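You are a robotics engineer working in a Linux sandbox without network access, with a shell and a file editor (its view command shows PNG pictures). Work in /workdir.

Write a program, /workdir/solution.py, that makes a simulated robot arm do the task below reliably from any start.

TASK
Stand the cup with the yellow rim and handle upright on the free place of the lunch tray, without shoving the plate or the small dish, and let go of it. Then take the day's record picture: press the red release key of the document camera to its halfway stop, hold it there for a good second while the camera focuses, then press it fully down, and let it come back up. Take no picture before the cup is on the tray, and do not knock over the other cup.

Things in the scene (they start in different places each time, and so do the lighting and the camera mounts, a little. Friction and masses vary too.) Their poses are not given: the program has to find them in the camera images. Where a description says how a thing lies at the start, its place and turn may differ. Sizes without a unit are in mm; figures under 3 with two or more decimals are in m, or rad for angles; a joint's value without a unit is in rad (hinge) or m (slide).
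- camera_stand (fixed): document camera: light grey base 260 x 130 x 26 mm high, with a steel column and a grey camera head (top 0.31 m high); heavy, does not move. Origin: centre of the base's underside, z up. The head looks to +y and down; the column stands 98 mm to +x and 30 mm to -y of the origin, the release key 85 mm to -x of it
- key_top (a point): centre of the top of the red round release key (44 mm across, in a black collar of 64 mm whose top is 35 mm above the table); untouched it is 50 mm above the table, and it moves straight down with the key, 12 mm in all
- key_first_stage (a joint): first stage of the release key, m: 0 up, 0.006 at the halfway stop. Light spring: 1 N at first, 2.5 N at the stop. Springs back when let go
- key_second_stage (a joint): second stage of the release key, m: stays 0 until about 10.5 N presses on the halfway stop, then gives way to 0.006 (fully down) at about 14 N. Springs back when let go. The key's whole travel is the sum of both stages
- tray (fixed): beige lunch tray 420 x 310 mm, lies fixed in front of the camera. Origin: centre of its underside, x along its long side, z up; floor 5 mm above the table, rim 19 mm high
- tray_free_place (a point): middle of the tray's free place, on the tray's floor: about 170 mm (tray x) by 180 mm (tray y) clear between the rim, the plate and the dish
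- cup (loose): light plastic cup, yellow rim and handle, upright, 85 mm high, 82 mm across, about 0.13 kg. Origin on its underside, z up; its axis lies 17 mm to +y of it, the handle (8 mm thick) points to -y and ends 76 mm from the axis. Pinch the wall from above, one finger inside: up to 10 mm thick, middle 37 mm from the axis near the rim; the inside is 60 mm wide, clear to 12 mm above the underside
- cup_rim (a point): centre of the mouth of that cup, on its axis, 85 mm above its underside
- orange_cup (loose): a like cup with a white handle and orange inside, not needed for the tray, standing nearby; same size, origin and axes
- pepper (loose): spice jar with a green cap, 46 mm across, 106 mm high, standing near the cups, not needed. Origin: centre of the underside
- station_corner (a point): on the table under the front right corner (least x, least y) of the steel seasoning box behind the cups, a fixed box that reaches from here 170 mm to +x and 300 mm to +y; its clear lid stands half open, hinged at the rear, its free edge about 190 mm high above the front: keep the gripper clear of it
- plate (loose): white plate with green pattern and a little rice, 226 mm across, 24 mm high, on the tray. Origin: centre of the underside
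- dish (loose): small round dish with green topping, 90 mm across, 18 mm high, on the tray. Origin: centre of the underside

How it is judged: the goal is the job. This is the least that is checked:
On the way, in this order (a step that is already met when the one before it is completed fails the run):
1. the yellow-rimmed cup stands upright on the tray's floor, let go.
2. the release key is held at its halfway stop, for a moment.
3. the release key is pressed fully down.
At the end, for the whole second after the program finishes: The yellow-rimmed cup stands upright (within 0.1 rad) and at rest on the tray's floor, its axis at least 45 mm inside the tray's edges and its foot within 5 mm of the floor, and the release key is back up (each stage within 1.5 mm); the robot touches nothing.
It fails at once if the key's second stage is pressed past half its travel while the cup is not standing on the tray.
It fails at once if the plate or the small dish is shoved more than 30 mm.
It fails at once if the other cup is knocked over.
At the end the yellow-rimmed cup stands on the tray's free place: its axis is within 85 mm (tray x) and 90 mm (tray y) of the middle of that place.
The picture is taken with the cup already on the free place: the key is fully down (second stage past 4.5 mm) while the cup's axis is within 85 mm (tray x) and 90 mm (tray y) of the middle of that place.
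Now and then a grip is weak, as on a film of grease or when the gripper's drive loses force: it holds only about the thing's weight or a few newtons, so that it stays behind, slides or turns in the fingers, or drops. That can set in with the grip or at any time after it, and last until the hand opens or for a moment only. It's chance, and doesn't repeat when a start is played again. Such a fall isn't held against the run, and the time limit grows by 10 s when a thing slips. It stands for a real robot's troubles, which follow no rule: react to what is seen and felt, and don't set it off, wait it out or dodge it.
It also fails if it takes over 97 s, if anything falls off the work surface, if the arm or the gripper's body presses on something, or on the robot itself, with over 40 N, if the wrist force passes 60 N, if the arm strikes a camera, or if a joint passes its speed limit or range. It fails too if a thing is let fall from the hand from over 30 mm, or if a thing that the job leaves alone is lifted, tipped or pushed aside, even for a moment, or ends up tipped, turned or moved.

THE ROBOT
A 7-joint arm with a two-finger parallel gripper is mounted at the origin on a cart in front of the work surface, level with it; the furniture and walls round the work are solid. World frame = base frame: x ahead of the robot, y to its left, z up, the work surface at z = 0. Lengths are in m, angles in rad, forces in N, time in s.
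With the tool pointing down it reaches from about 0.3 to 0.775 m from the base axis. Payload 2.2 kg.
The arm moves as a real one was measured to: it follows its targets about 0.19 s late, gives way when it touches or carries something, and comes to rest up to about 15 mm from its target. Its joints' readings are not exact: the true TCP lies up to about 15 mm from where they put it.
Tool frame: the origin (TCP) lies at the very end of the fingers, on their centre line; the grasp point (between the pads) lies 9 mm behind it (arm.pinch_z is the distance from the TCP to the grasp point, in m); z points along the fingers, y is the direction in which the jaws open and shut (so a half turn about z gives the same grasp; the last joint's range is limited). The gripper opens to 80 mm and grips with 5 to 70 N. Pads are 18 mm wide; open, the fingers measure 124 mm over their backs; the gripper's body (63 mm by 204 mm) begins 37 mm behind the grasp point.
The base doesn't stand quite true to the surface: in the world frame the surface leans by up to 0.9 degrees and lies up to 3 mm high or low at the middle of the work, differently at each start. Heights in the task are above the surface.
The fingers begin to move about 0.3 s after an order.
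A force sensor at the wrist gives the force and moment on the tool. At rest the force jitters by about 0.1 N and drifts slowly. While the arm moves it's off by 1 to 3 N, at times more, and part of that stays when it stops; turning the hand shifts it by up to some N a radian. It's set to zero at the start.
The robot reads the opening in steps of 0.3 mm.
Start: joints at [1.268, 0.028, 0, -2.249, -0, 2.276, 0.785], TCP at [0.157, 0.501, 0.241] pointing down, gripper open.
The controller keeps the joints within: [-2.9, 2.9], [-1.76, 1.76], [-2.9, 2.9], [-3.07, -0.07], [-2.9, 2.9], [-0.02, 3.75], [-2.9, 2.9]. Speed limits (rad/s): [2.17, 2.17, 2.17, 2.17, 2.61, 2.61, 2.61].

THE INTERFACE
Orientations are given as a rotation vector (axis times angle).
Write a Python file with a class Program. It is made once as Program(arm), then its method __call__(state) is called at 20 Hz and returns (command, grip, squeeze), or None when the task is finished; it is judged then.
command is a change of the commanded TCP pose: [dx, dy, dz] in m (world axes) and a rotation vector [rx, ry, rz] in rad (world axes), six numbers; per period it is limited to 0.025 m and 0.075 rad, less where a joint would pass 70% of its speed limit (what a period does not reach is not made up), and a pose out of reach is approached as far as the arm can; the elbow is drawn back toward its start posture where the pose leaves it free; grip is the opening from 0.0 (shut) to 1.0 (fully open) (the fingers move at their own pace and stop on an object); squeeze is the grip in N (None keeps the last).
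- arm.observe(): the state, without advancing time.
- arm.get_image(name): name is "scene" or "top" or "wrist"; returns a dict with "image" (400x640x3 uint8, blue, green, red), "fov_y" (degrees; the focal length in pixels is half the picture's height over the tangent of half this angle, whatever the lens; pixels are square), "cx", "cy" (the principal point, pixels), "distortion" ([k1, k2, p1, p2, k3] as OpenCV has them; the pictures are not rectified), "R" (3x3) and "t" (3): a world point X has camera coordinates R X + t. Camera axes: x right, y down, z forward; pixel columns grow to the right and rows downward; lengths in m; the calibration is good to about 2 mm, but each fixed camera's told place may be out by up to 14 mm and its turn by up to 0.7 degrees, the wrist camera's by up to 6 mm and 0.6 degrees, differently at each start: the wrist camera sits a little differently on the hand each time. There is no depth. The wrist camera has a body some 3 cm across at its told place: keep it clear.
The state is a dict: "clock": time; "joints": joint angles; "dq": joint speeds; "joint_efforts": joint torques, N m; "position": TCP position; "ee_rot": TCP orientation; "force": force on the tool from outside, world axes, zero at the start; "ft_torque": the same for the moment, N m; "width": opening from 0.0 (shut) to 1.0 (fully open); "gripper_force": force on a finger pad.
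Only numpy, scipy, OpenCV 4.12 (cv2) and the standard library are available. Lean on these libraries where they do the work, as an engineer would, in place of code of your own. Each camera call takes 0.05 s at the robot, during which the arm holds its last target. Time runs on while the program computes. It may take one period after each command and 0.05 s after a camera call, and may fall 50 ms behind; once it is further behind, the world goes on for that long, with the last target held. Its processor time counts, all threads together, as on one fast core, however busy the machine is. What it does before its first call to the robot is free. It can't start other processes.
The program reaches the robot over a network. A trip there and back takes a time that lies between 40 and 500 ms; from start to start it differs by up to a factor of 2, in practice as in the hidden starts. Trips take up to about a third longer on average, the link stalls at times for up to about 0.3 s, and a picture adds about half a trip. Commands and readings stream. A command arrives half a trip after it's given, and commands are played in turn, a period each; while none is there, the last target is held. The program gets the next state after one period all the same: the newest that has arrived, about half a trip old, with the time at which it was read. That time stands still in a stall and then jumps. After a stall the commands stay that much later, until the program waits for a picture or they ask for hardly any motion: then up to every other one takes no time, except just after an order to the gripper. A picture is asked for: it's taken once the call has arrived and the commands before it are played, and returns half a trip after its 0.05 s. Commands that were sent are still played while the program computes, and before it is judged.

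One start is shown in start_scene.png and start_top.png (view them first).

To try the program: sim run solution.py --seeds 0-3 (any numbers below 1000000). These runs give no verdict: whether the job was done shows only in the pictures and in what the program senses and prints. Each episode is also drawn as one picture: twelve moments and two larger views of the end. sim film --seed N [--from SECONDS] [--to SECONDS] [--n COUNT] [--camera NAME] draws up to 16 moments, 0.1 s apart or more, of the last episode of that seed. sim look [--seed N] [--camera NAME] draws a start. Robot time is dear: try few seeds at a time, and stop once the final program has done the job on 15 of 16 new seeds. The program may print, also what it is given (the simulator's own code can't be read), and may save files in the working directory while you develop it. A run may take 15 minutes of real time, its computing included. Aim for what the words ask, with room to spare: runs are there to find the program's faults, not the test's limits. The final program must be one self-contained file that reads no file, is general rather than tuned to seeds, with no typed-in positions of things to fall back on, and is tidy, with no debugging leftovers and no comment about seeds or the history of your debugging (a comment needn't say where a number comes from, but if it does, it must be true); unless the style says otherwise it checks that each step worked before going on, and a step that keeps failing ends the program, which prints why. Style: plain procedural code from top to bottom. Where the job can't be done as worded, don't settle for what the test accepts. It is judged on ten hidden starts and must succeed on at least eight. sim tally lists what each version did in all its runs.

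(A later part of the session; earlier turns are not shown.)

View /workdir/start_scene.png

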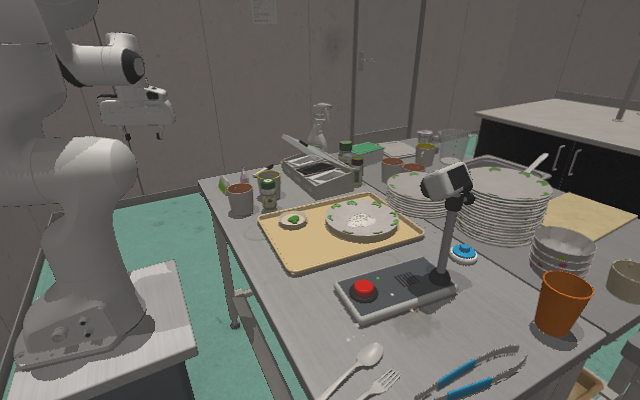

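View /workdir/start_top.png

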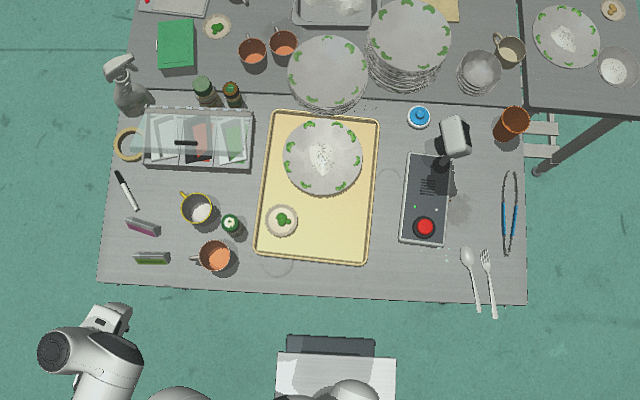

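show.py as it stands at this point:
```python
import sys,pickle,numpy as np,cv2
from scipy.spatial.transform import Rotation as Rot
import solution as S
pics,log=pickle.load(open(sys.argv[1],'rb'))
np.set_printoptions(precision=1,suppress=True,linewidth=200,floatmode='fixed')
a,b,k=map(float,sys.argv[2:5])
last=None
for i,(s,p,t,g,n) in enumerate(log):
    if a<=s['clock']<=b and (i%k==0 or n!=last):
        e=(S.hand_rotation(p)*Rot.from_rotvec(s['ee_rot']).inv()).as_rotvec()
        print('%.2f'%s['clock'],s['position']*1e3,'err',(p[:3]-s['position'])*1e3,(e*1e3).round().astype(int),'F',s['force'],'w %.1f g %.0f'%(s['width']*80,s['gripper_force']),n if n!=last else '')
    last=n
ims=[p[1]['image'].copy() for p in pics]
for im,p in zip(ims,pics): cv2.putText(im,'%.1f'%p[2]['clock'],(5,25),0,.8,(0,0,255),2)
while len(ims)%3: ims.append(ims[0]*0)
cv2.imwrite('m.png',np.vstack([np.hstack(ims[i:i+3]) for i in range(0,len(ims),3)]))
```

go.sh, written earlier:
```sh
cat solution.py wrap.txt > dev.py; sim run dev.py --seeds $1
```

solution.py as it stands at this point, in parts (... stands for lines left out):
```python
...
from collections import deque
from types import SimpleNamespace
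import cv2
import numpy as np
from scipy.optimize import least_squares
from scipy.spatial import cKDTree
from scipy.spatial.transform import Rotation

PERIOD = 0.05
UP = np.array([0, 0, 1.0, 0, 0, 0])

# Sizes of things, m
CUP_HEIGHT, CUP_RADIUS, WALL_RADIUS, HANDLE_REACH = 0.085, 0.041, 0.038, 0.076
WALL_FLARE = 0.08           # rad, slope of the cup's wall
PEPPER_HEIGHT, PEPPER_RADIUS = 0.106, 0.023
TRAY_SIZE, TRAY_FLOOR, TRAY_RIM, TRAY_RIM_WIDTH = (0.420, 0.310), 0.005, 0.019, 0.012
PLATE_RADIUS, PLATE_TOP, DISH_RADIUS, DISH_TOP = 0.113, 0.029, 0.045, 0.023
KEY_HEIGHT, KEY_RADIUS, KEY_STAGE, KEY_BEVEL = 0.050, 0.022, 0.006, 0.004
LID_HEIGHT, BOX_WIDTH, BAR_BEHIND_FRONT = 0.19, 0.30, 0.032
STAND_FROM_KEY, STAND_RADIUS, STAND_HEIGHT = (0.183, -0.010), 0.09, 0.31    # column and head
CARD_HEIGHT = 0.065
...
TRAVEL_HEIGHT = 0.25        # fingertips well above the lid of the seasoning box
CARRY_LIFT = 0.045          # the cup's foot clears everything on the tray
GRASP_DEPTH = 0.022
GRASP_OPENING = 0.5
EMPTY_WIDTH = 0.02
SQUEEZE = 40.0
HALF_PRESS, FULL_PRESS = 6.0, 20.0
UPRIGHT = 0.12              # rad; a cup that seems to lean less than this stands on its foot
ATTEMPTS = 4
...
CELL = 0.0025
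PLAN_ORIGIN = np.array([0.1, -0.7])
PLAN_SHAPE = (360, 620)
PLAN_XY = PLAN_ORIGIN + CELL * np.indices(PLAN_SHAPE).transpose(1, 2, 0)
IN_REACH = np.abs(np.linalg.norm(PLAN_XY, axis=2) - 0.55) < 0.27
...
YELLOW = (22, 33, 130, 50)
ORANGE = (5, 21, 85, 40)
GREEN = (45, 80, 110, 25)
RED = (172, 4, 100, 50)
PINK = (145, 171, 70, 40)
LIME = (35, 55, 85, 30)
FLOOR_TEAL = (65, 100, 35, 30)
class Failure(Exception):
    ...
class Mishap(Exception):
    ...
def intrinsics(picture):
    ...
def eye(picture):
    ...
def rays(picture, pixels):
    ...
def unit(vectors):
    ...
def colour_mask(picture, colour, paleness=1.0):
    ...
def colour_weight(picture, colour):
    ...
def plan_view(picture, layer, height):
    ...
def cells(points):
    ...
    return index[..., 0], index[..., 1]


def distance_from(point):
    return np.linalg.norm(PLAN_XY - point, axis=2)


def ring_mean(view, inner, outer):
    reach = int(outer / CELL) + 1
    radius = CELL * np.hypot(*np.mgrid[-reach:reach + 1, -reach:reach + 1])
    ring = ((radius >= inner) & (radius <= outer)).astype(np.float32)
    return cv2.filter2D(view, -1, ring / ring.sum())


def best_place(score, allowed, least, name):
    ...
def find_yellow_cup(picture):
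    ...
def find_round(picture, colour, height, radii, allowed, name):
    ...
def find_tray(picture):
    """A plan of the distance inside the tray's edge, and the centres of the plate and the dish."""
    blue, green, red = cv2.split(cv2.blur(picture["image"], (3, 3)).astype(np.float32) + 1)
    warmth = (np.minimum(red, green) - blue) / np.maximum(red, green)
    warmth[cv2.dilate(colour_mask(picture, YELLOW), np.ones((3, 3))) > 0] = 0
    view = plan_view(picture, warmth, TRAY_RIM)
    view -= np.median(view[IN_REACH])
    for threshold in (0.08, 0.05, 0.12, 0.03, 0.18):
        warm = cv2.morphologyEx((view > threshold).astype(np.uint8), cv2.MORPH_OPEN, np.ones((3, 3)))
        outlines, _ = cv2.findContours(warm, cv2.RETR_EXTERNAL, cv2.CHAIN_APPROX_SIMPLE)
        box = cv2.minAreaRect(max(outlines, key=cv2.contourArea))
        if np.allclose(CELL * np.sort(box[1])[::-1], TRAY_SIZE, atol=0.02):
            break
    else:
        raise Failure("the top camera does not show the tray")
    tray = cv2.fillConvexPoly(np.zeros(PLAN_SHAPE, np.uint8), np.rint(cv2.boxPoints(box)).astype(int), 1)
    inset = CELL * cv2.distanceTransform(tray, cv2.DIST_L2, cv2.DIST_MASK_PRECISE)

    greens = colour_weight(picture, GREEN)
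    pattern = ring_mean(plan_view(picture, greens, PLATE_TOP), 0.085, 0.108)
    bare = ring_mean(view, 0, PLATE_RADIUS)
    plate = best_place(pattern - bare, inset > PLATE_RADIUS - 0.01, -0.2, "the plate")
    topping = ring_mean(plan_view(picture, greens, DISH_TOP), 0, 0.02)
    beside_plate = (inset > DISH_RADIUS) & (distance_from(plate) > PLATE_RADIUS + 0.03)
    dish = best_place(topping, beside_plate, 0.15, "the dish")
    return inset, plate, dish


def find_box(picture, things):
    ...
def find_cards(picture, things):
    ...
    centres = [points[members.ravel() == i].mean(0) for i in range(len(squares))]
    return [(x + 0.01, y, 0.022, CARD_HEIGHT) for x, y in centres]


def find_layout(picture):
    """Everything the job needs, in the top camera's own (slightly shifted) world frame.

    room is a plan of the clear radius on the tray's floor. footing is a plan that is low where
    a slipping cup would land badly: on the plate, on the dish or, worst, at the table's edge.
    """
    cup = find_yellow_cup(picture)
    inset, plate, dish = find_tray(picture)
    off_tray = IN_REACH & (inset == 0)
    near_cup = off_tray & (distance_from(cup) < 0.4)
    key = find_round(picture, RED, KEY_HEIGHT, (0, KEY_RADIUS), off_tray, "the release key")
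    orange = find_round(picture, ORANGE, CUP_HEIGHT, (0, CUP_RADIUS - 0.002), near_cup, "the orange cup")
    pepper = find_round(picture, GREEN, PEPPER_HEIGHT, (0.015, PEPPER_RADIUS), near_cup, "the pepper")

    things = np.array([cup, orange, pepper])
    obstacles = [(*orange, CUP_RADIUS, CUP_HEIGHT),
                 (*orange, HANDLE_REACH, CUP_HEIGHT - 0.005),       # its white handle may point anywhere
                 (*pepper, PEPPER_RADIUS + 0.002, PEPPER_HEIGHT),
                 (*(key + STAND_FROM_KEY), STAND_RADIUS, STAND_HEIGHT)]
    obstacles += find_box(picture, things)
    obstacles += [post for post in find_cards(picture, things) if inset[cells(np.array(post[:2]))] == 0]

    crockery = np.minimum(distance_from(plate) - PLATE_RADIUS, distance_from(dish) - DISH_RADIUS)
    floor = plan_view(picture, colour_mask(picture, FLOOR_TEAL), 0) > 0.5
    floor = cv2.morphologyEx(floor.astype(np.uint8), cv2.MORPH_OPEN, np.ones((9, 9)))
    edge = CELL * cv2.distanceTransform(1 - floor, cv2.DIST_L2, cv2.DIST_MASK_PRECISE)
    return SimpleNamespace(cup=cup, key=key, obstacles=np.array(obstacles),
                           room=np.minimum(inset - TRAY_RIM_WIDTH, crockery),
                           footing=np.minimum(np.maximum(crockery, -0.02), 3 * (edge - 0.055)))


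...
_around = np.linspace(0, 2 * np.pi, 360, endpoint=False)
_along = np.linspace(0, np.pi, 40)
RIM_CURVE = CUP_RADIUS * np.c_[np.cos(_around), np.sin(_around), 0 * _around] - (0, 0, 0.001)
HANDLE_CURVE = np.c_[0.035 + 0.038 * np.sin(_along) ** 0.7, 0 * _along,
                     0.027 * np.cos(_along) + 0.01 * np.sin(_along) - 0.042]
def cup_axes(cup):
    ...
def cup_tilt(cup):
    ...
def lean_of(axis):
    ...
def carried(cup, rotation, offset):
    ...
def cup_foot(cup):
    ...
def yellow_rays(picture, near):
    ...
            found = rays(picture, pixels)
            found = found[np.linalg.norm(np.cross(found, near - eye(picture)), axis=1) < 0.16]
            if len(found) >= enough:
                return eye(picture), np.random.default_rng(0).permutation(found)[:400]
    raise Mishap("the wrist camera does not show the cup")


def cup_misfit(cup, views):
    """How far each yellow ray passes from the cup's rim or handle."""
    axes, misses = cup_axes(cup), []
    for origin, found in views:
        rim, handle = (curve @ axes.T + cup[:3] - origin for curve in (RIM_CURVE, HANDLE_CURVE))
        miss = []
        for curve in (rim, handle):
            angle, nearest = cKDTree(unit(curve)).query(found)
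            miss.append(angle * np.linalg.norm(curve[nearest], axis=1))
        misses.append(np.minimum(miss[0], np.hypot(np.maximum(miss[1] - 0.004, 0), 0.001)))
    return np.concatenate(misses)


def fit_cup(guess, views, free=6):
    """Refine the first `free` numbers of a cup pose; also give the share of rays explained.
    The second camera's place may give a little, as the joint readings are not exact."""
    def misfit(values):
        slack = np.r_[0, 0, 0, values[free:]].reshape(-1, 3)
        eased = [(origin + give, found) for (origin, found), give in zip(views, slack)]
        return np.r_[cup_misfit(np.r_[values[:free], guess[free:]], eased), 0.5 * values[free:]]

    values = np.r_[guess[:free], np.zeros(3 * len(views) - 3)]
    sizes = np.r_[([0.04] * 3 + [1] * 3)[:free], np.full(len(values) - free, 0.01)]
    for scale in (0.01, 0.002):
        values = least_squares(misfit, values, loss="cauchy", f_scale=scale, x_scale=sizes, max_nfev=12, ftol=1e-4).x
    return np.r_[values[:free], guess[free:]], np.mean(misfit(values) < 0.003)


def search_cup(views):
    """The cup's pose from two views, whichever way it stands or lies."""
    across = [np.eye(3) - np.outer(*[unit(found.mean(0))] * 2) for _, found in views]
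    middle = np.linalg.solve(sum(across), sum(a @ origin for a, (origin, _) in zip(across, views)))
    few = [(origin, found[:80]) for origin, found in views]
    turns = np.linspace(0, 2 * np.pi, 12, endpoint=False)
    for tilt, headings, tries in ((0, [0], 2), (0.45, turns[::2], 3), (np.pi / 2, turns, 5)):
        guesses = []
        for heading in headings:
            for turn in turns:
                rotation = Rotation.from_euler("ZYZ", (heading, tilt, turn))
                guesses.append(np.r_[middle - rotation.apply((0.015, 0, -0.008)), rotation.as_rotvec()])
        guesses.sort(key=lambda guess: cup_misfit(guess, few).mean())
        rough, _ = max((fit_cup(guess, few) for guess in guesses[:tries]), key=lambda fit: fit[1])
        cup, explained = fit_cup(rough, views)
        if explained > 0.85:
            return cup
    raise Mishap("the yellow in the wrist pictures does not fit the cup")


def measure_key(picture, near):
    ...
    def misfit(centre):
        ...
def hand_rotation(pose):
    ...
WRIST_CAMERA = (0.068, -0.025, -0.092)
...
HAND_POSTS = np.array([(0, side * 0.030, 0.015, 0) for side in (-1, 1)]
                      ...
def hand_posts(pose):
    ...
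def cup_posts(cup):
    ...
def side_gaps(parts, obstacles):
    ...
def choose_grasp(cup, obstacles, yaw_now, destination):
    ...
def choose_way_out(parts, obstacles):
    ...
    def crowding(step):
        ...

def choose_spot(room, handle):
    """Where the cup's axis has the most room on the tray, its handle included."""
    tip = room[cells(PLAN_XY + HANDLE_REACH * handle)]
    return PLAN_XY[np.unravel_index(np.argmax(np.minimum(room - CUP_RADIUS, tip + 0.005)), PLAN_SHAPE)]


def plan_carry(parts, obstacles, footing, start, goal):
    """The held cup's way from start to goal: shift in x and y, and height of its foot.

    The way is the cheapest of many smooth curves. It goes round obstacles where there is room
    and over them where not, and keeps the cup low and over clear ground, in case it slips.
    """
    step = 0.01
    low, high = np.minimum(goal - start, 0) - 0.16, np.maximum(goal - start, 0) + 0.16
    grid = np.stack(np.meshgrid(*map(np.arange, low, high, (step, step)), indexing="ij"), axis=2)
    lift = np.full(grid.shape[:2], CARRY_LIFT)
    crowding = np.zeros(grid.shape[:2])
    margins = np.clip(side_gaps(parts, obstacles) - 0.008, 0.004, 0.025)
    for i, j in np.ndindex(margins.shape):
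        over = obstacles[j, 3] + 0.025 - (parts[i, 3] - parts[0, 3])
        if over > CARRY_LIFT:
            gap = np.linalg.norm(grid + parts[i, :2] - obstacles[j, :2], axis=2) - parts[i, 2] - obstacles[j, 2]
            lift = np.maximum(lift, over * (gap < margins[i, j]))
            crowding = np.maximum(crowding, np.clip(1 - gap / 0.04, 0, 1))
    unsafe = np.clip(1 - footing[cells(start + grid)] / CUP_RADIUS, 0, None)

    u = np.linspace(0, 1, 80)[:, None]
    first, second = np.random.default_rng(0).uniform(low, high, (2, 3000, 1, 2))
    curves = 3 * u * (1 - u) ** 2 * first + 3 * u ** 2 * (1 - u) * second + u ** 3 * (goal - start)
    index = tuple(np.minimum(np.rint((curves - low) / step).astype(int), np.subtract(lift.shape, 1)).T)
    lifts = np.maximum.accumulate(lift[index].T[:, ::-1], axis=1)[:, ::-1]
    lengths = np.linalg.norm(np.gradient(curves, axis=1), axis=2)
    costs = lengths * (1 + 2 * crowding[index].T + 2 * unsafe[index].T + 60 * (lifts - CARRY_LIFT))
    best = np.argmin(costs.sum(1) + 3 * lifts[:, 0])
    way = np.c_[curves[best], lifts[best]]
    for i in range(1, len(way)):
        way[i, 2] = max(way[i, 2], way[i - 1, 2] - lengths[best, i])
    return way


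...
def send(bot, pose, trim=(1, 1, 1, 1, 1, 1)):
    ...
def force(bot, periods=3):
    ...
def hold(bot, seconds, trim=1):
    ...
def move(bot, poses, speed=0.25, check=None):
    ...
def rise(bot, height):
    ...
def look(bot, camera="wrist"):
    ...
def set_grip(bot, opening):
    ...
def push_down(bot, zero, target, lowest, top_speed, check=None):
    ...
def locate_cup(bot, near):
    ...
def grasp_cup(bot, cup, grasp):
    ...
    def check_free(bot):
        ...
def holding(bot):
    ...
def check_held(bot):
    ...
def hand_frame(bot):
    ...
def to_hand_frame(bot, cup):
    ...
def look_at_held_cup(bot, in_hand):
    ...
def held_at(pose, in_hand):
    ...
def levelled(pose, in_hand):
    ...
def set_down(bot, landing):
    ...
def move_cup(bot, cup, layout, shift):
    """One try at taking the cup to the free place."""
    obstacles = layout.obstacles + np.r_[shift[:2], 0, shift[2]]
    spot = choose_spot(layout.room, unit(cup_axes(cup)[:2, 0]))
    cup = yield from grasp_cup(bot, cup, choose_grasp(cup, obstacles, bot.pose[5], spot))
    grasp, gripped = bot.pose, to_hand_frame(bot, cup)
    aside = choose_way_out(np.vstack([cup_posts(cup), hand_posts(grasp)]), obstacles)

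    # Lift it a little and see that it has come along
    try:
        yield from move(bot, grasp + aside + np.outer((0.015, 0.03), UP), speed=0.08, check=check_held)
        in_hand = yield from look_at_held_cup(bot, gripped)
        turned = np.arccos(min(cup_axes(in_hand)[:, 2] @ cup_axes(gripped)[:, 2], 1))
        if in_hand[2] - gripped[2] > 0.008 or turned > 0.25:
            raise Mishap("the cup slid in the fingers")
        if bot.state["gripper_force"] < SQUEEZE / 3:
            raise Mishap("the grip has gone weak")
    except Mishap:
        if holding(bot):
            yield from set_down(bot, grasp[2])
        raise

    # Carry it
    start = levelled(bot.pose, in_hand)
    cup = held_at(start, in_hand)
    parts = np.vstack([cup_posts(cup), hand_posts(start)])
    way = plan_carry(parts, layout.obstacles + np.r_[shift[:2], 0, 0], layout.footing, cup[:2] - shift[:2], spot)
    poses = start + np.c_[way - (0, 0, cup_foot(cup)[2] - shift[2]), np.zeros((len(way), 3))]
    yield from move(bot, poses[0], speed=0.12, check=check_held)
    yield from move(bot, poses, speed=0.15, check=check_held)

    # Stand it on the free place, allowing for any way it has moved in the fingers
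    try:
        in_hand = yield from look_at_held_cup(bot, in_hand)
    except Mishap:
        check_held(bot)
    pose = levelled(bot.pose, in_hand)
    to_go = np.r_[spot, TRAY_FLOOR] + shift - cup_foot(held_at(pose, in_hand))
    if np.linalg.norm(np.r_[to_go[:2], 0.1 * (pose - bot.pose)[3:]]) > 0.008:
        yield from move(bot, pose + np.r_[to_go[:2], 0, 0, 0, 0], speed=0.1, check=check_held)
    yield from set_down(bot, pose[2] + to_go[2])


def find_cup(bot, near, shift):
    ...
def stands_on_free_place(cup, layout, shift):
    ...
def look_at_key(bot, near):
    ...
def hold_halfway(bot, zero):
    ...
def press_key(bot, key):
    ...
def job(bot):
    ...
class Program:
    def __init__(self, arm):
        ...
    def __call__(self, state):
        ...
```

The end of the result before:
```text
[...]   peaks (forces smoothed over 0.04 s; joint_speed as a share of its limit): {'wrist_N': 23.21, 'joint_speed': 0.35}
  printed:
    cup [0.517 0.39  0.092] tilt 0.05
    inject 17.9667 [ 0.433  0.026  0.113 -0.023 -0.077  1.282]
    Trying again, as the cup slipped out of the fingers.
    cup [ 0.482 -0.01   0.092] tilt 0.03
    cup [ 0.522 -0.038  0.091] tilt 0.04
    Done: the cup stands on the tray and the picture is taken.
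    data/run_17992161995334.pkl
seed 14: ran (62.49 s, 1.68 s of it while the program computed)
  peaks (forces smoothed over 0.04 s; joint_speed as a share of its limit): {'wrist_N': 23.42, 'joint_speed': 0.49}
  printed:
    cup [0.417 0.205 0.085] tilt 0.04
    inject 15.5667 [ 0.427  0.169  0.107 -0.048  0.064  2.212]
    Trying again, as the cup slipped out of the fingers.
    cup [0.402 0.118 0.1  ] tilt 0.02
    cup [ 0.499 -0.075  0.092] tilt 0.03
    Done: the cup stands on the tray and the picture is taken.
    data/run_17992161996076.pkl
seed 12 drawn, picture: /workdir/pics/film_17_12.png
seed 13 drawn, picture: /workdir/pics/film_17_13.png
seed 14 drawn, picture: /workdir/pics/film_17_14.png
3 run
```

```bash
cd /workdir; python3 show.py data/run_17992161995505.pkl 13 20 3; sim film --seed 12 --from 14.5 --to 20 --n 12; python3 t_clear.py data/run_1799216199*
```

View /workdir/m.png

```text
13.10 [448.7 264.8  79.5] err [-4.4 -3.2 15.7] [-20  15  -4] F [-0.4  0.5 -0.6] w 4.5 g 37 move_cup/move
13.83 [449.9 265.5  87.9] err [-5.6 -3.9  8.3] [-18  20 -10] F [-0.4  0.3 -0.9] w 4.5 g 37 
13.98 [449.9 265.5  87.9] err [-5.6 -3.9 14.0] [-18  20 -10] F [-0.5  0.2 -0.7] w 4.5 g 37 
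14.13 [449.9 265.5  87.9] err [-5.6 -3.9 19.6] [-18  20 -10] F [-0.4 -0.0 -1.1] w 4.5 g 37 
14.28 [449.6 265.3  87.8] err [-5.3 -4.7 21.1] [-17  19 -10] F [-0.2 -0.1 -0.9] w 4.5 g 37 
14.43 [448.9 264.9  88.7] err [ -4.5 -12.7  20.2] [-15  16  -9] F [-0.3  0.1 -1.4] w 4.5 g 37 
14.52 [448.4 264.7  91.0] err [ -3.9 -29.2  17.9] [-13  13  -9] F [-0.6  0.1 -1.0] w 4.5 g 37 
14.73 [447.8 264.6  99.9] err [ -3.2 -51.4   9.0] [-12   9  -7] F [-0.1  0.1 -0.7] w 4.5 g 37 
14.88 [447.7 262.7 103.2] err [ -2.9 -71.8   5.7] [-11   8  -5] F [-0.6  0.6 -0.6] w 4.5 g 37 
14.99 [447.5 257.9 103.6] err [ -2.0 -89.3   5.4] [-9  6  1] F [-0.3  0.2 -1.1] w 4.5 g 37 
15.18 [446.9 242.2 102.8] err [ -0.3 -95.9   6.2] [-2  1 15] F [-1.3  1.3 -1.3] w 4.5 g 37 
15.29 [447.1 225.1 102.4] err [   1.4 -101.0    6.5] [ 2 -4 19] F [-0.1  0.3 -1.4] w 4.5 g 37 
15.48 [447.5 193.5 102.9] err [  4.0 -91.4   6.0] [  7 -10  23] F [-0.4  0.7 -0.2] w 8.3 g 0 
15.63 [447.8 170.9 105.0] err [  8.1 -90.7   4.0] [  8 -11  24] F [-0.4  0.2  0.4] w 10.3 g 0 
15.78 [448.1 148.6 106.8] err [ 13.7 -90.0   2.2] [  9 -12  22] F [-0.5  0.3 -0.2] w 6.3 g 0 
15.88 [448.7 133.6 107.7] err [ 15.4 -81.9   1.3] [  9 -12  21] F [-0.6  0.1 -0.1] w 0.8 g 0 set_grip/hold
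15.93 [449.2 126.0 108.1] err [ 14.9 -74.4   0.9] [  9 -12  20] F [-0.4 -0.0  0.3] w 0.5 g 0 
16.08 [451.4 103.4 109.2] err [ 12.7 -51.7  -0.2] [  8 -10  17] F [-0.3  0.6  0.7] w 0.5 g 0 
16.22 [454.6  83.4 110.1] err [  9.6 -31.7  -1.2] [ 7 -8 15] F [-0.3  0.2  0.8] w 0.5 g 0 
16.33 [457.6  66.0 110.6] err [  6.5 -14.3  -1.7] [ 6 -5 12] F [-0.1  0.1  0.7] w 0.5 g 0 
16.51 [459.8  48.7 110.7] err [ 4.3  2.9 -1.7] [ 5 -4 12] F [-0.2 -0.5  0.2] w 0.5 g 0 
16.68 [459.9  47.8 110.7] err [ 4.2  3.8 -1.7] [ 6 -4 10] F [-0.3  0.1  0.3] w 8.0 g 0 
16.83 [459.7  49.4 110.6] err [ 4.4  2.3 -1.7] [ 5 -4  6] F [-0.3  0.2  0.6] w 23.4 g 0 
16.98 [459.6  50.1 110.6] err [ 4.5  1.5 -1.7] [ 5 -4  4] F [-0.3  0.1  0.3] w 37.5 g 0 
17.10 [459.6  50.1 110.6] err [ 4.5  1.5 -1.6] [ 5 -4  3] F [-0.3  0.2  0.0] w 39.7 g 0 
17.28 [459.6  49.9 110.5] err [ 4.5  1.8 -0.1] [ 5 -4  3] F [-0.3 -0.1  0.2] w 40.0 g 0 find_cup/locate_cup/rise/move
17.38 [459.6  49.8 110.5] err [ 4.5  1.8 13.6] [ 5 -4  2] F [-0.3  0.1  0.0] w 40.0 g 0 
17.55 [459.6  49.8 110.5] err [ 4.6  1.8 40.8] [ 5 -4  2] F [-0.1  0.1 -0.0] w 40.0 g 0 
17.73 [459.6  49.8 110.5] err [ 4.6  1.8 77.2] [ 4 -5  1] F [-0.4 -0.0 -0.0] w 40.0 g 0 
17.88 [460.2  49.8 111.7] err [  4.0   1.8 103.2] [ 4 -2  0] F [-0.7 -0.2 -0.1] w 40.0 g 0 
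18.02 [461.4  50.1 119.6] err [  2.8   1.5 108.9] [ 3  2 -5] F [-0.3  0.3 -0.9] w 40.0 g 0 
18.11 [462.0  50.4 130.0] err [  1.8   2.6 100.3] [ 1 -2 -8] F [-0.8 -0.7 -1.3] w 40.0 g 0 find_cup/locate_cup/move
18.16 [462.7  50.7 138.8] err [ 0.6  5.3 92.3] [ -1  -6 -11] F [-0.4 -0.1 -1.2] w 40.0 g 0 
18.31 [465.5  51.4 173.7] err [-5.5 22.2 61.6] [-14 -23 -16] F [ 0.2  0.8 -0.2] w 40.0 g 0 
18.46 [466.6  51.8 208.9] err [-12.1  51.0  33.6] [-30 -41 -18] F [-0.2  0.3  0.9] w 40.0 g 0 
18.64 [465.1  52.1 232.2] err [-14.7  72.7  15.7] [-42 -50 -17] F [-0.5 -0.5  0.8] w 40.0 g 0 
18.77 [464.7  55.6 235.9] err [-15.9  77.9  14.1] [-44 -54 -15] F [-0.1 -0.6  0.5] w 40.0 g 0 
18.82 [464.3  59.0 236.2] err [-15.6  74.6  13.8] [-42 -53 -14] F [-0.1 -0.1  0.5] w 40.0 g 0 find_cup/locate_cup/look/hold
18.90 [463.4  66.6 236.9] err [-14.7  67.0  13.1] [-38 -52 -13] F [-0.5 -1.1 -0.1] w 40.0 g 0 
19.07 [459.4  95.6 242.5] err [-10.7  38.0   7.5] [-24 -41 -11] F [-0.2  0.1  0.0] w 40.0 g 0 
19.18 [455.2 118.1 248.2] err [-7.8 16.1  1.8] [-15 -28 -13] F [-1.1  1.4  0.1] w 40.0 g 0 find_cup/locate_cup/move
19.83 [448.3 135.3 252.6] err [-3.4  0.0 -2.6] [  1 -15  -5] F [0.0 0.2 0.0] w 40.0 g 0 
19.98 [448.3 135.2 252.6] err [-18.8   7.0  -2.6] [  1 -15  -5] F [-0.2 -0.0 -0.1] w 40.0 g 0 
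picture: /workdir/pics/part_2_12.png
995334.pkl {'hand-card': 38, 'cup-orange': 28, 'cup-pepper': 15} foot over tray rim 47
     moved mm (orange, pepper, dish, plate) [0.2, 0.5, 0.0, 2.2]
995505.pkl {'hand-pepper': 29} foot over tray rim 1000
     moved mm (orange, pepper, dish, plate) [0.1, 0.9, 0.4, 1.6]
996076.pkl {'hand-orange': 37} foot over tray rim 16
     moved mm (orange, pepper, dish, plate) [0.2, 0.3, 0.2, 1.0]
```

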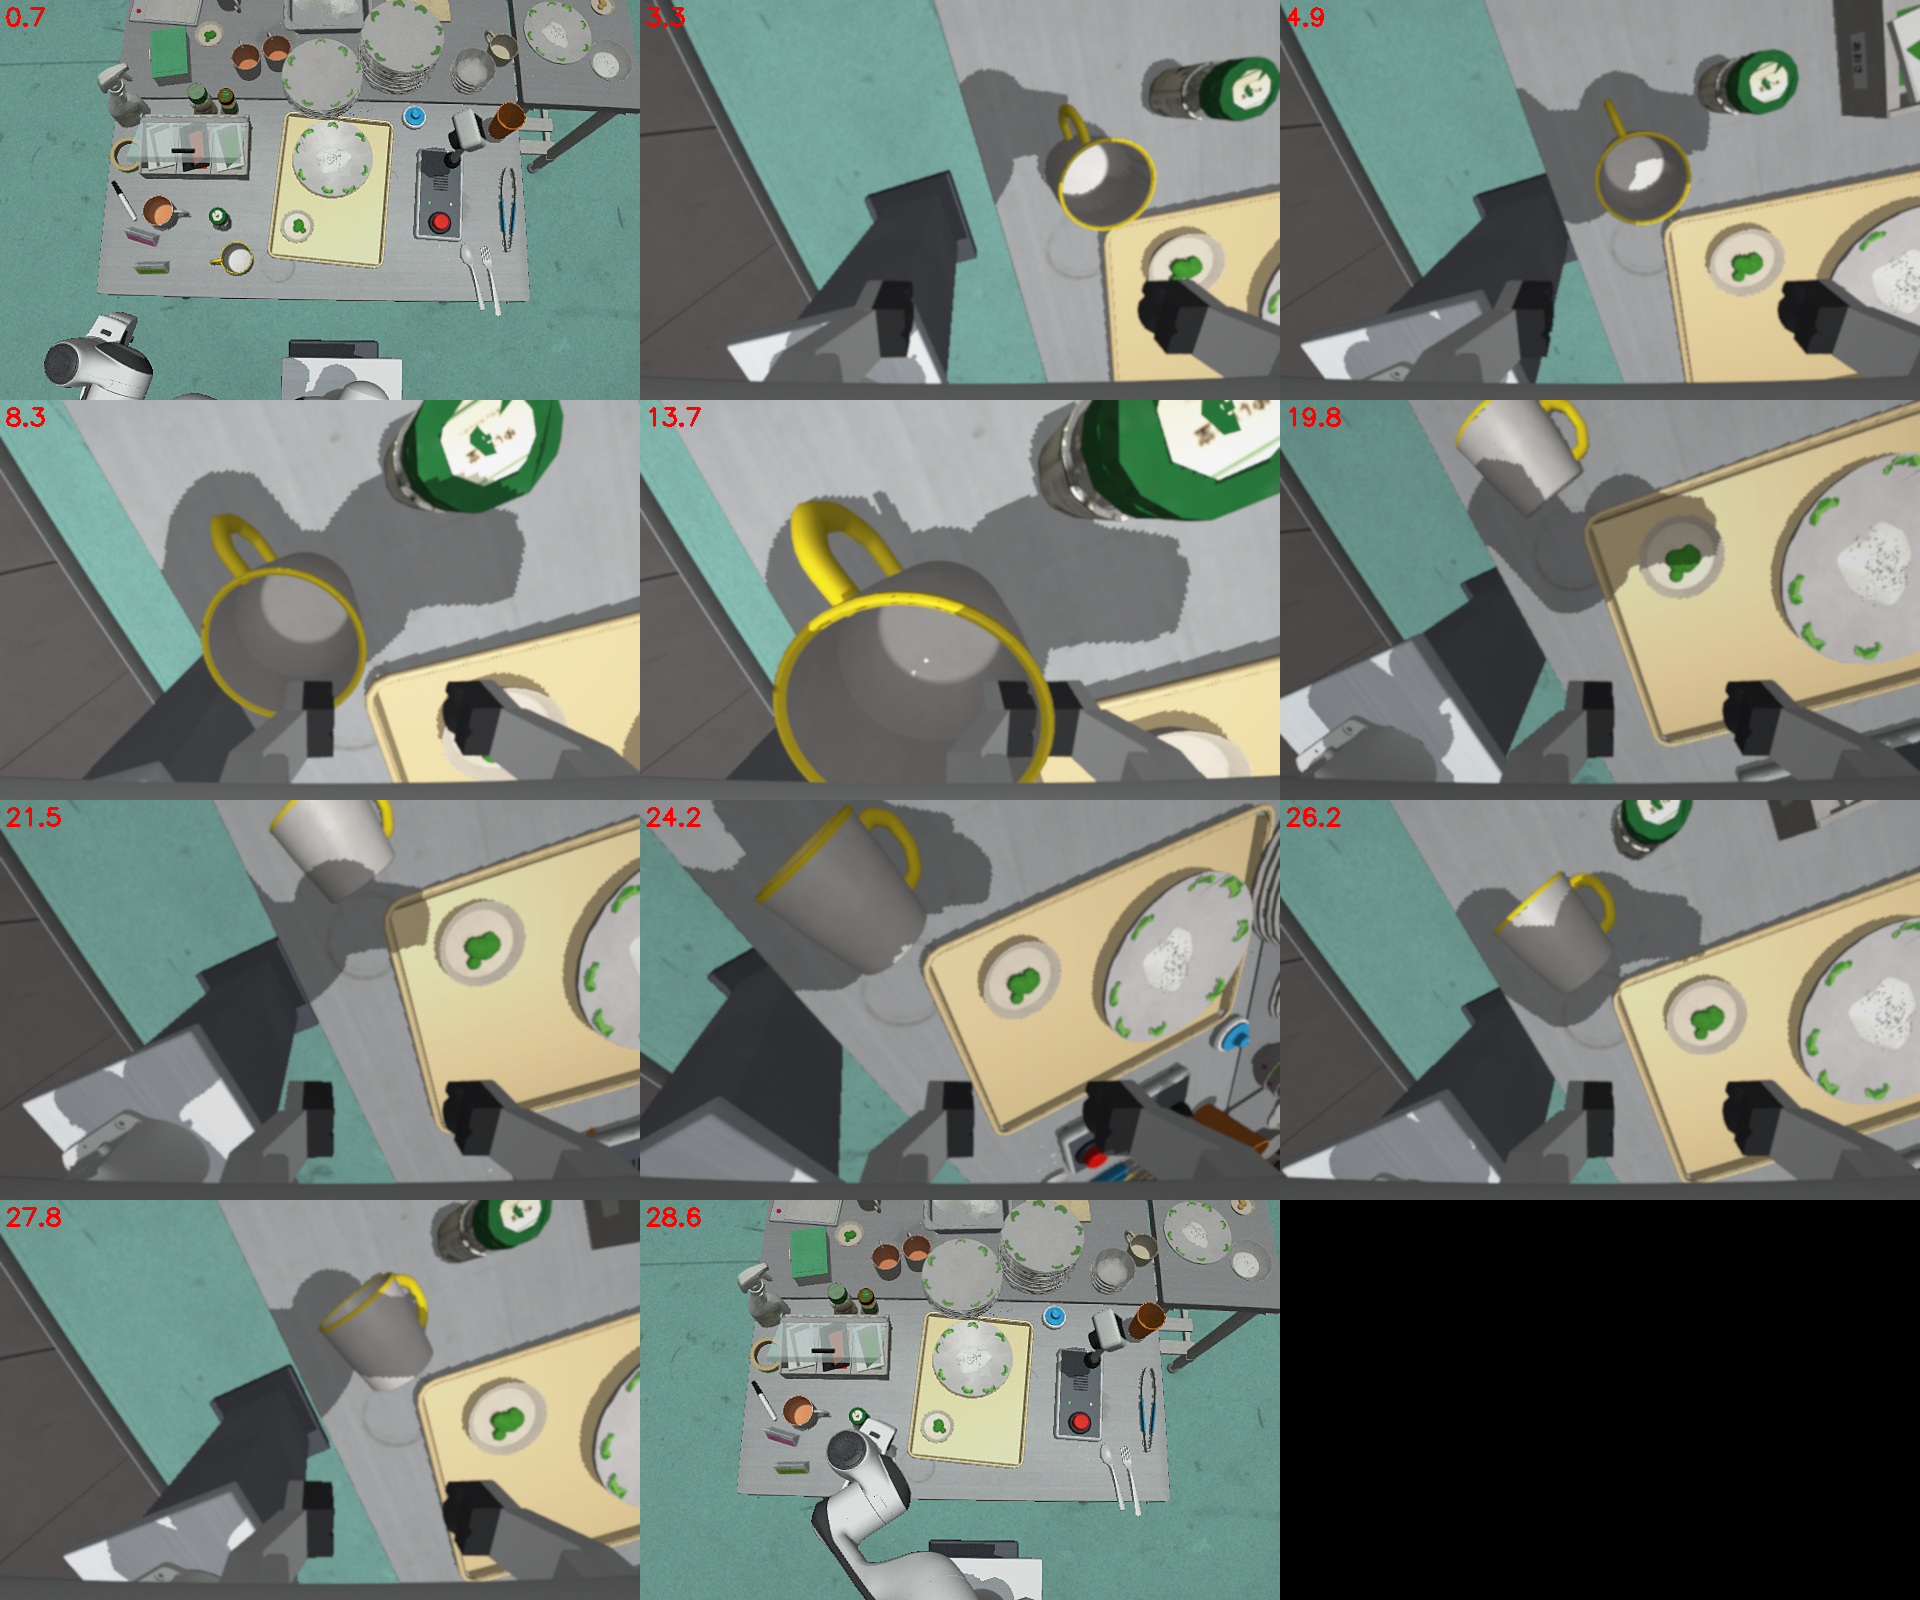

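```bash
cd /workdir; python3 - <<'E'
s=open('solution.py').read()
def rep(a,b):
    global s
    assert s.count(a)==1,(a,s.count(a)); s=s.replace(a,b)
def between(a,b,new):
    global s
    i=s.index(a); j=s.index(b,i); s=s[:i]+new+s[j:]
rep("def ring_mean",'''def distance_to(mask):
    return CELL * cv2.distanceTransform((mask == 0).astype(np.uint8), cv2.DIST_L2, cv2.DIST_MASK_PRECISE)


def ring_mean''')
rep("inset = CELL * cv2.distanceTransform(tray, cv2.DIST_L2, cv2.DIST_MASK_PRECISE)","inset = distance_to(tray == 0)")
between("    floor = cv2.morphologyEx","\n\n# ------",'''    table_edge = distance_to(cv2.morphologyEx(floor.astype(np.uint8), cv2.MORPH_OPEN, np.ones((9, 9))))
    uneven = distance_to((crockery < 0) | ((inset > 0) & (inset < TRAY_RIM_WIDTH)))
    return SimpleNamespace(cup=cup, key=key, obstacles=np.array(obstacles),
                           room=np.minimum(inset - TRAY_RIM_WIDTH, crockery),
                           hazard=2.0 * (uneven < 0.035) + (crockery < 0.035) + 150 * np.maximum(0.07 - table_edge, 0))
''')
between("    room is a plan",'    """\n    cup =','''    room is a plan of the clear radius on the tray's floor. hazard is a plan of how badly a
    slipping cup would land: on the tray's rim, the plate, the dish or near the table's edge.
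''')
rep("    unsafe = np.clip(1 - footing[cells(start + grid)] / CUP_RADIUS, 0, None)\n","")
rep("def plan_carry(parts, obstacles, footing, start, goal)","def plan_carry(parts, obstacles, hazard, start, goal)")
rep("2 * unsafe[index].T","hazard[cells(start + curves)]")
rep("layout.footing","layout.hazard")
rep("def search_cup(views):",'''def is_credible(cup, views):
    """Whether the cup rests at about the table's height and much of its rim is seen."""
    tilt = cup_tilt(cup)
    lowest = cup[2] - CUP_HEIGHT * max(np.cos(tilt), 0) - CUP_RADIUS * np.sin(tilt)
    rim = RIM_CURVE @ cup_axes(cup).T + cup[:3]
    seen = [np.mean(cKDTree(found).query(unit(rim - origin))[0] < 0.015) for origin, found in views]
    return -0.035 < lowest < 0.055 and min(seen) > 0.4


def search_cup(views):''')
rep("        if explained > 0.85:","        if explained > 0.85 and is_credible(cup, views):")
open('solution.py','w').write(s)
E
sed -i 's/L.footing,/L.hazard,/' t_layout.py
cat > t_lie.py <<'E'
import pickle,time,numpy as np,solution as S
np.set_printoptions(precision=3,suppress=True)
pics,log=pickle.load(open('data/run_17992161995505.pkl','rb'))
f=S.fit_cup
def spy(g,v,free=6):
    c,e=f(g,v,free)
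    if len(v[0][1])>80: print('  ',c[:3],S.cup_axes(c)[:,2],S.cup_axes(c)[:,0],round(e,2),S.is_credible(c,v))
    return c,e
S.fit_cup=spy
for ii in ((1,2),(5,6),(8,9)):
  t=time.process_time()
  try: v=[S.yellow_rays(pics[i][1],np.array([.43,.25,.085])) for i in ii]; c=S.search_cup(v);print(c)
  except S.Mishap as e: print(e)
  print(time.process_time()-t)
E
python3 t_lie.py; python3 t_layout.py 0 30 >/dev/null
```

View /workdir/m.png

```text
   [0.415 0.278 0.087] [-0.025  0.049  0.998] [-0.134  0.99  -0.052] 1.0 True
[ 0.415  0.278  0.087 -0.058  0.023  1.706]
0.361239746
   [0.418 0.258 0.147] [0.198 0.581 0.789] [ 0.738  0.442 -0.511] 0.98 False
   [0.416 0.215 0.284] [-0.198  0.762  0.617] [0.97  0.242 0.012] 1.0 False
   [0.466 0.187 0.322] [ 0.973  0.169 -0.159] [-0.186  0.978 -0.095] 1.0 False
the yellow in the wrist pictures does not fit the cup
1.395947696
   [0.435 0.259 0.253] [ 0.826 -0.116  0.552] [ 0.532  0.487 -0.693] 1.0 False
   [0.435 0.255 0.317] [ 0.944 -0.299  0.136] [0.245 0.916 0.319] 1.0 False
   [0.401 0.312 0.075] [-0.244  0.967  0.074] [ 0.736  0.234 -0.635] 0.99 True
[ 0.401  0.312  0.075 -1.505  0.339  0.751]
1.3978935129999996
```

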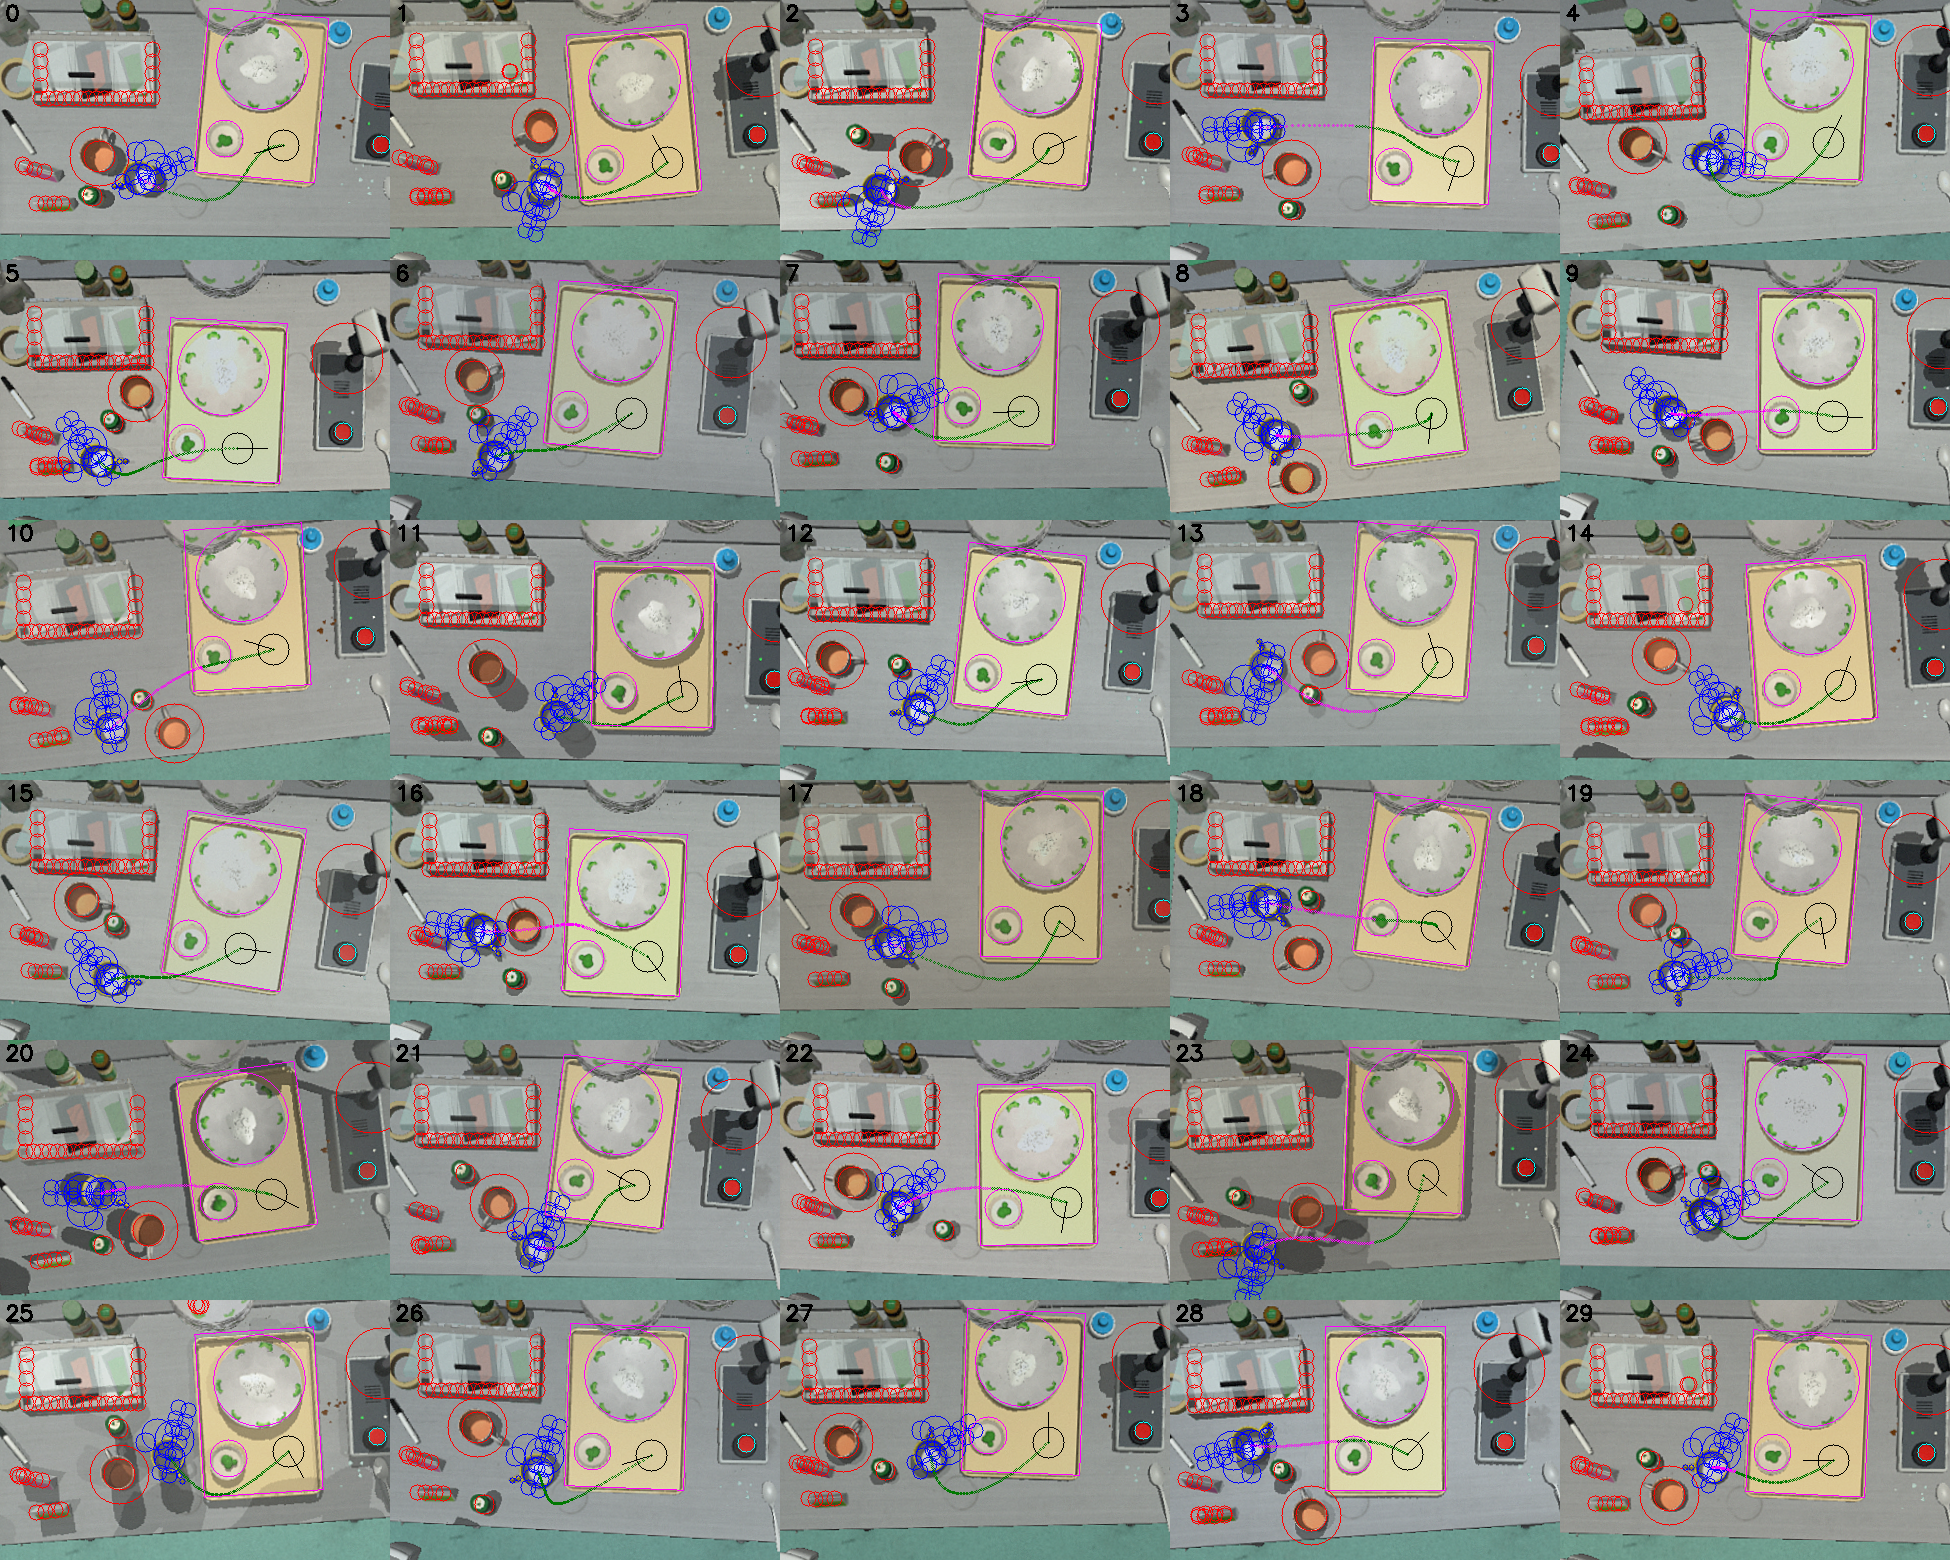

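```bash
cd /workdir; python3 - <<'E'
s=open('solution.py').read()
def rep(a,b):
    global s
    assert s.count(a)==1,(a,s.count(a)); s=s.replace(a,b)
def between(a,b,new):
    global s
    i=s.index(a); j=s.index(b,i); s=s[:i]+new+s[j:]
between("def cup_misfit","def fit_cup",'''def cup_misfit(cup, views, anchor):
    """How far each yellow ray passes from the cup's rim or handle, at the anchor's distance."""
    axes, misses = cup_axes(cup), []
    for origin, found in views:
        rim, handle = (np.linalg.norm(anchor - origin) * cKDTree(unit(curve @ axes.T + cup[:3] - origin)).query(found)[0]
                       for curve in (RIM_CURVE, HANDLE_CURVE))
        misses.append(np.minimum(rim, np.hypot(np.maximum(handle - HANDLE_RADIUS, 0), 0.001)))
    return np.concatenate(misses)


''')
rep("guess[free:]], eased), 0.5","guess[free:]], eased, guess[:3]), 0.5")
rep("cup_misfit(guess, few)","cup_misfit(guess, few, middle)")
rep("WALL_FLARE = 0.08 ","HANDLE_RADIUS = 0.004\nWALL_FLARE = 0.08 ")
open('solution.py','w').write(s)
E
python3 t_lie.py; sh go.sh 200-207
```

```text
   [0.415 0.277 0.085] [-0.032  0.062  0.998] [-0.121  0.99  -0.065] 1.0 True
[ 0.415  0.277  0.085 -0.073  0.028  1.693]
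0.40394513899999995
   [0.406 0.291 0.081] [0.135 0.721 0.68 ] [ 0.889  0.216 -0.405] 0.97 False
   [0.404 0.274 0.075] [-0.185 -0.823  0.538] [ 0.737 -0.478 -0.478] 0.98 False
   [0.404 0.305 0.07 ] [-0.199  0.969  0.144] [ 0.697  0.243 -0.675] 1.0 False
the yellow in the wrist pictures does not fit the cup
1.997384103
   [0.42  0.271 0.134] [ 0.515 -0.187  0.837] [ 0.834  0.335 -0.438] 0.73 False
   [0.406 0.322 0.1  ] [-0.273  0.943 -0.191] [ 0.59   0.007 -0.807] 0.98 False
   [0.397 0.312 0.058] [-0.238  0.969  0.07 ] [ 0.809  0.237 -0.538] 1.0 True
[ 0.397  0.312  0.058 -1.515  0.251  0.65 ]
1.5074135509999995
seed 200: ran (46.11 s, 0.78 s of it while the program computed)
  peaks (forces smoothed over 0.04 s; joint_speed as a share of its limit): {'wrist_N': 23.16, 'joint_speed': 0.44}
  printed:
    Done: the cup stands on the tray and the picture is taken.
    data/run_17992163701241.pkl
seed 201: ran (48.66 s, 0.92 s of it while the program computed)
  peaks (forces smoothed over 0.04 s; joint_speed as a share of its limit): {'wrist_N': 24.13, 'joint_speed': 0.46}
  printed:
    Done: the cup stands on the tray and the picture is taken.
    data/run_17992163704497.pkl
seed 202: ran (49.17 s, 0.98 s of it while the program computed)
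  peaks (forces smoothed over 0.04 s; joint_speed as a share of its limit): {'wrist_N': 24.32, 'joint_speed': 0.46}
  printed:
    Done: the cup stands on the tray and the picture is taken.
    data/run_17992163700288.pkl
seed 203: ran (45.64 s, 0.78 s of it while the program computed)
  peaks (forces smoothed over 0.04 s; joint_speed as a share of its limit): {'wrist_N': 23.09, 'joint_speed': 0.44}
  printed:
    Done: the cup stands on the tray and the picture is taken.
    data/run_17992163699914.pkl
seed 204: ran (47.41 s, 1.02 s of it while the program computed)
  peaks (forces smoothed over 0.04 s; joint_speed as a share of its limit): {'wrist_N': 23.55, 'joint_speed': 0.32}
  printed:
    Done: the cup stands on the tray and the picture is taken.
    data/run_17992164159566.pkl
seed 205: ran (46.76 s, 0.98 s of it while the program computed)
  peaks (forces smoothed over 0.04 s; joint_speed as a share of its limit): {'wrist_N': 22.79, 'joint_speed': 0.31}
  printed:
    Done: the cup stands on the tray and the picture is taken.
    data/run_17992164180747.pkl
seed 206: ran (64.58 s, 1.47 s of it while the program computed)
  peaks (forces smoothed over 0.04 s; joint_speed as a share of its limit): {'wrist_N': 24.74, 'joint_speed': 0.43}
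  printed:
    Trying again, as the cup slid in the fingers.
    Done: the cup stands on the tray and the picture is taken.
    data/run_17992164190970.pkl
seed 207: ran (45.52 s, 0.94 s of it while the program computed)
  peaks (forces smoothed over 0.04 s; joint_speed as a share of its limit): {'wrist_N': 23.58, 'joint_speed': 0.26}
  printed:
    Done: the cup stands on the tray and the picture is taken.
    data/run_17992164205947.pkl
seed 200 drawn, picture: /workdir/pics/film_25_200.png
seed 201 drawn, picture: /workdir/pics/film_25_201.png
seed 202 drawn, picture: /workdir/pics/film_25_202.png
seed 203 drawn, picture: /workdir/pics/film_25_203.png
seed 204 drawn, picture: /workdir/pics/film_25_204.png
seed 205 drawn, picture: /workdir/pics/film_25_205.png
seed 206 drawn, picture: /workdir/pics/film_25_206.png
seed 207 drawn, picture: /workdir/pics/film_25_207.png
8 run
```

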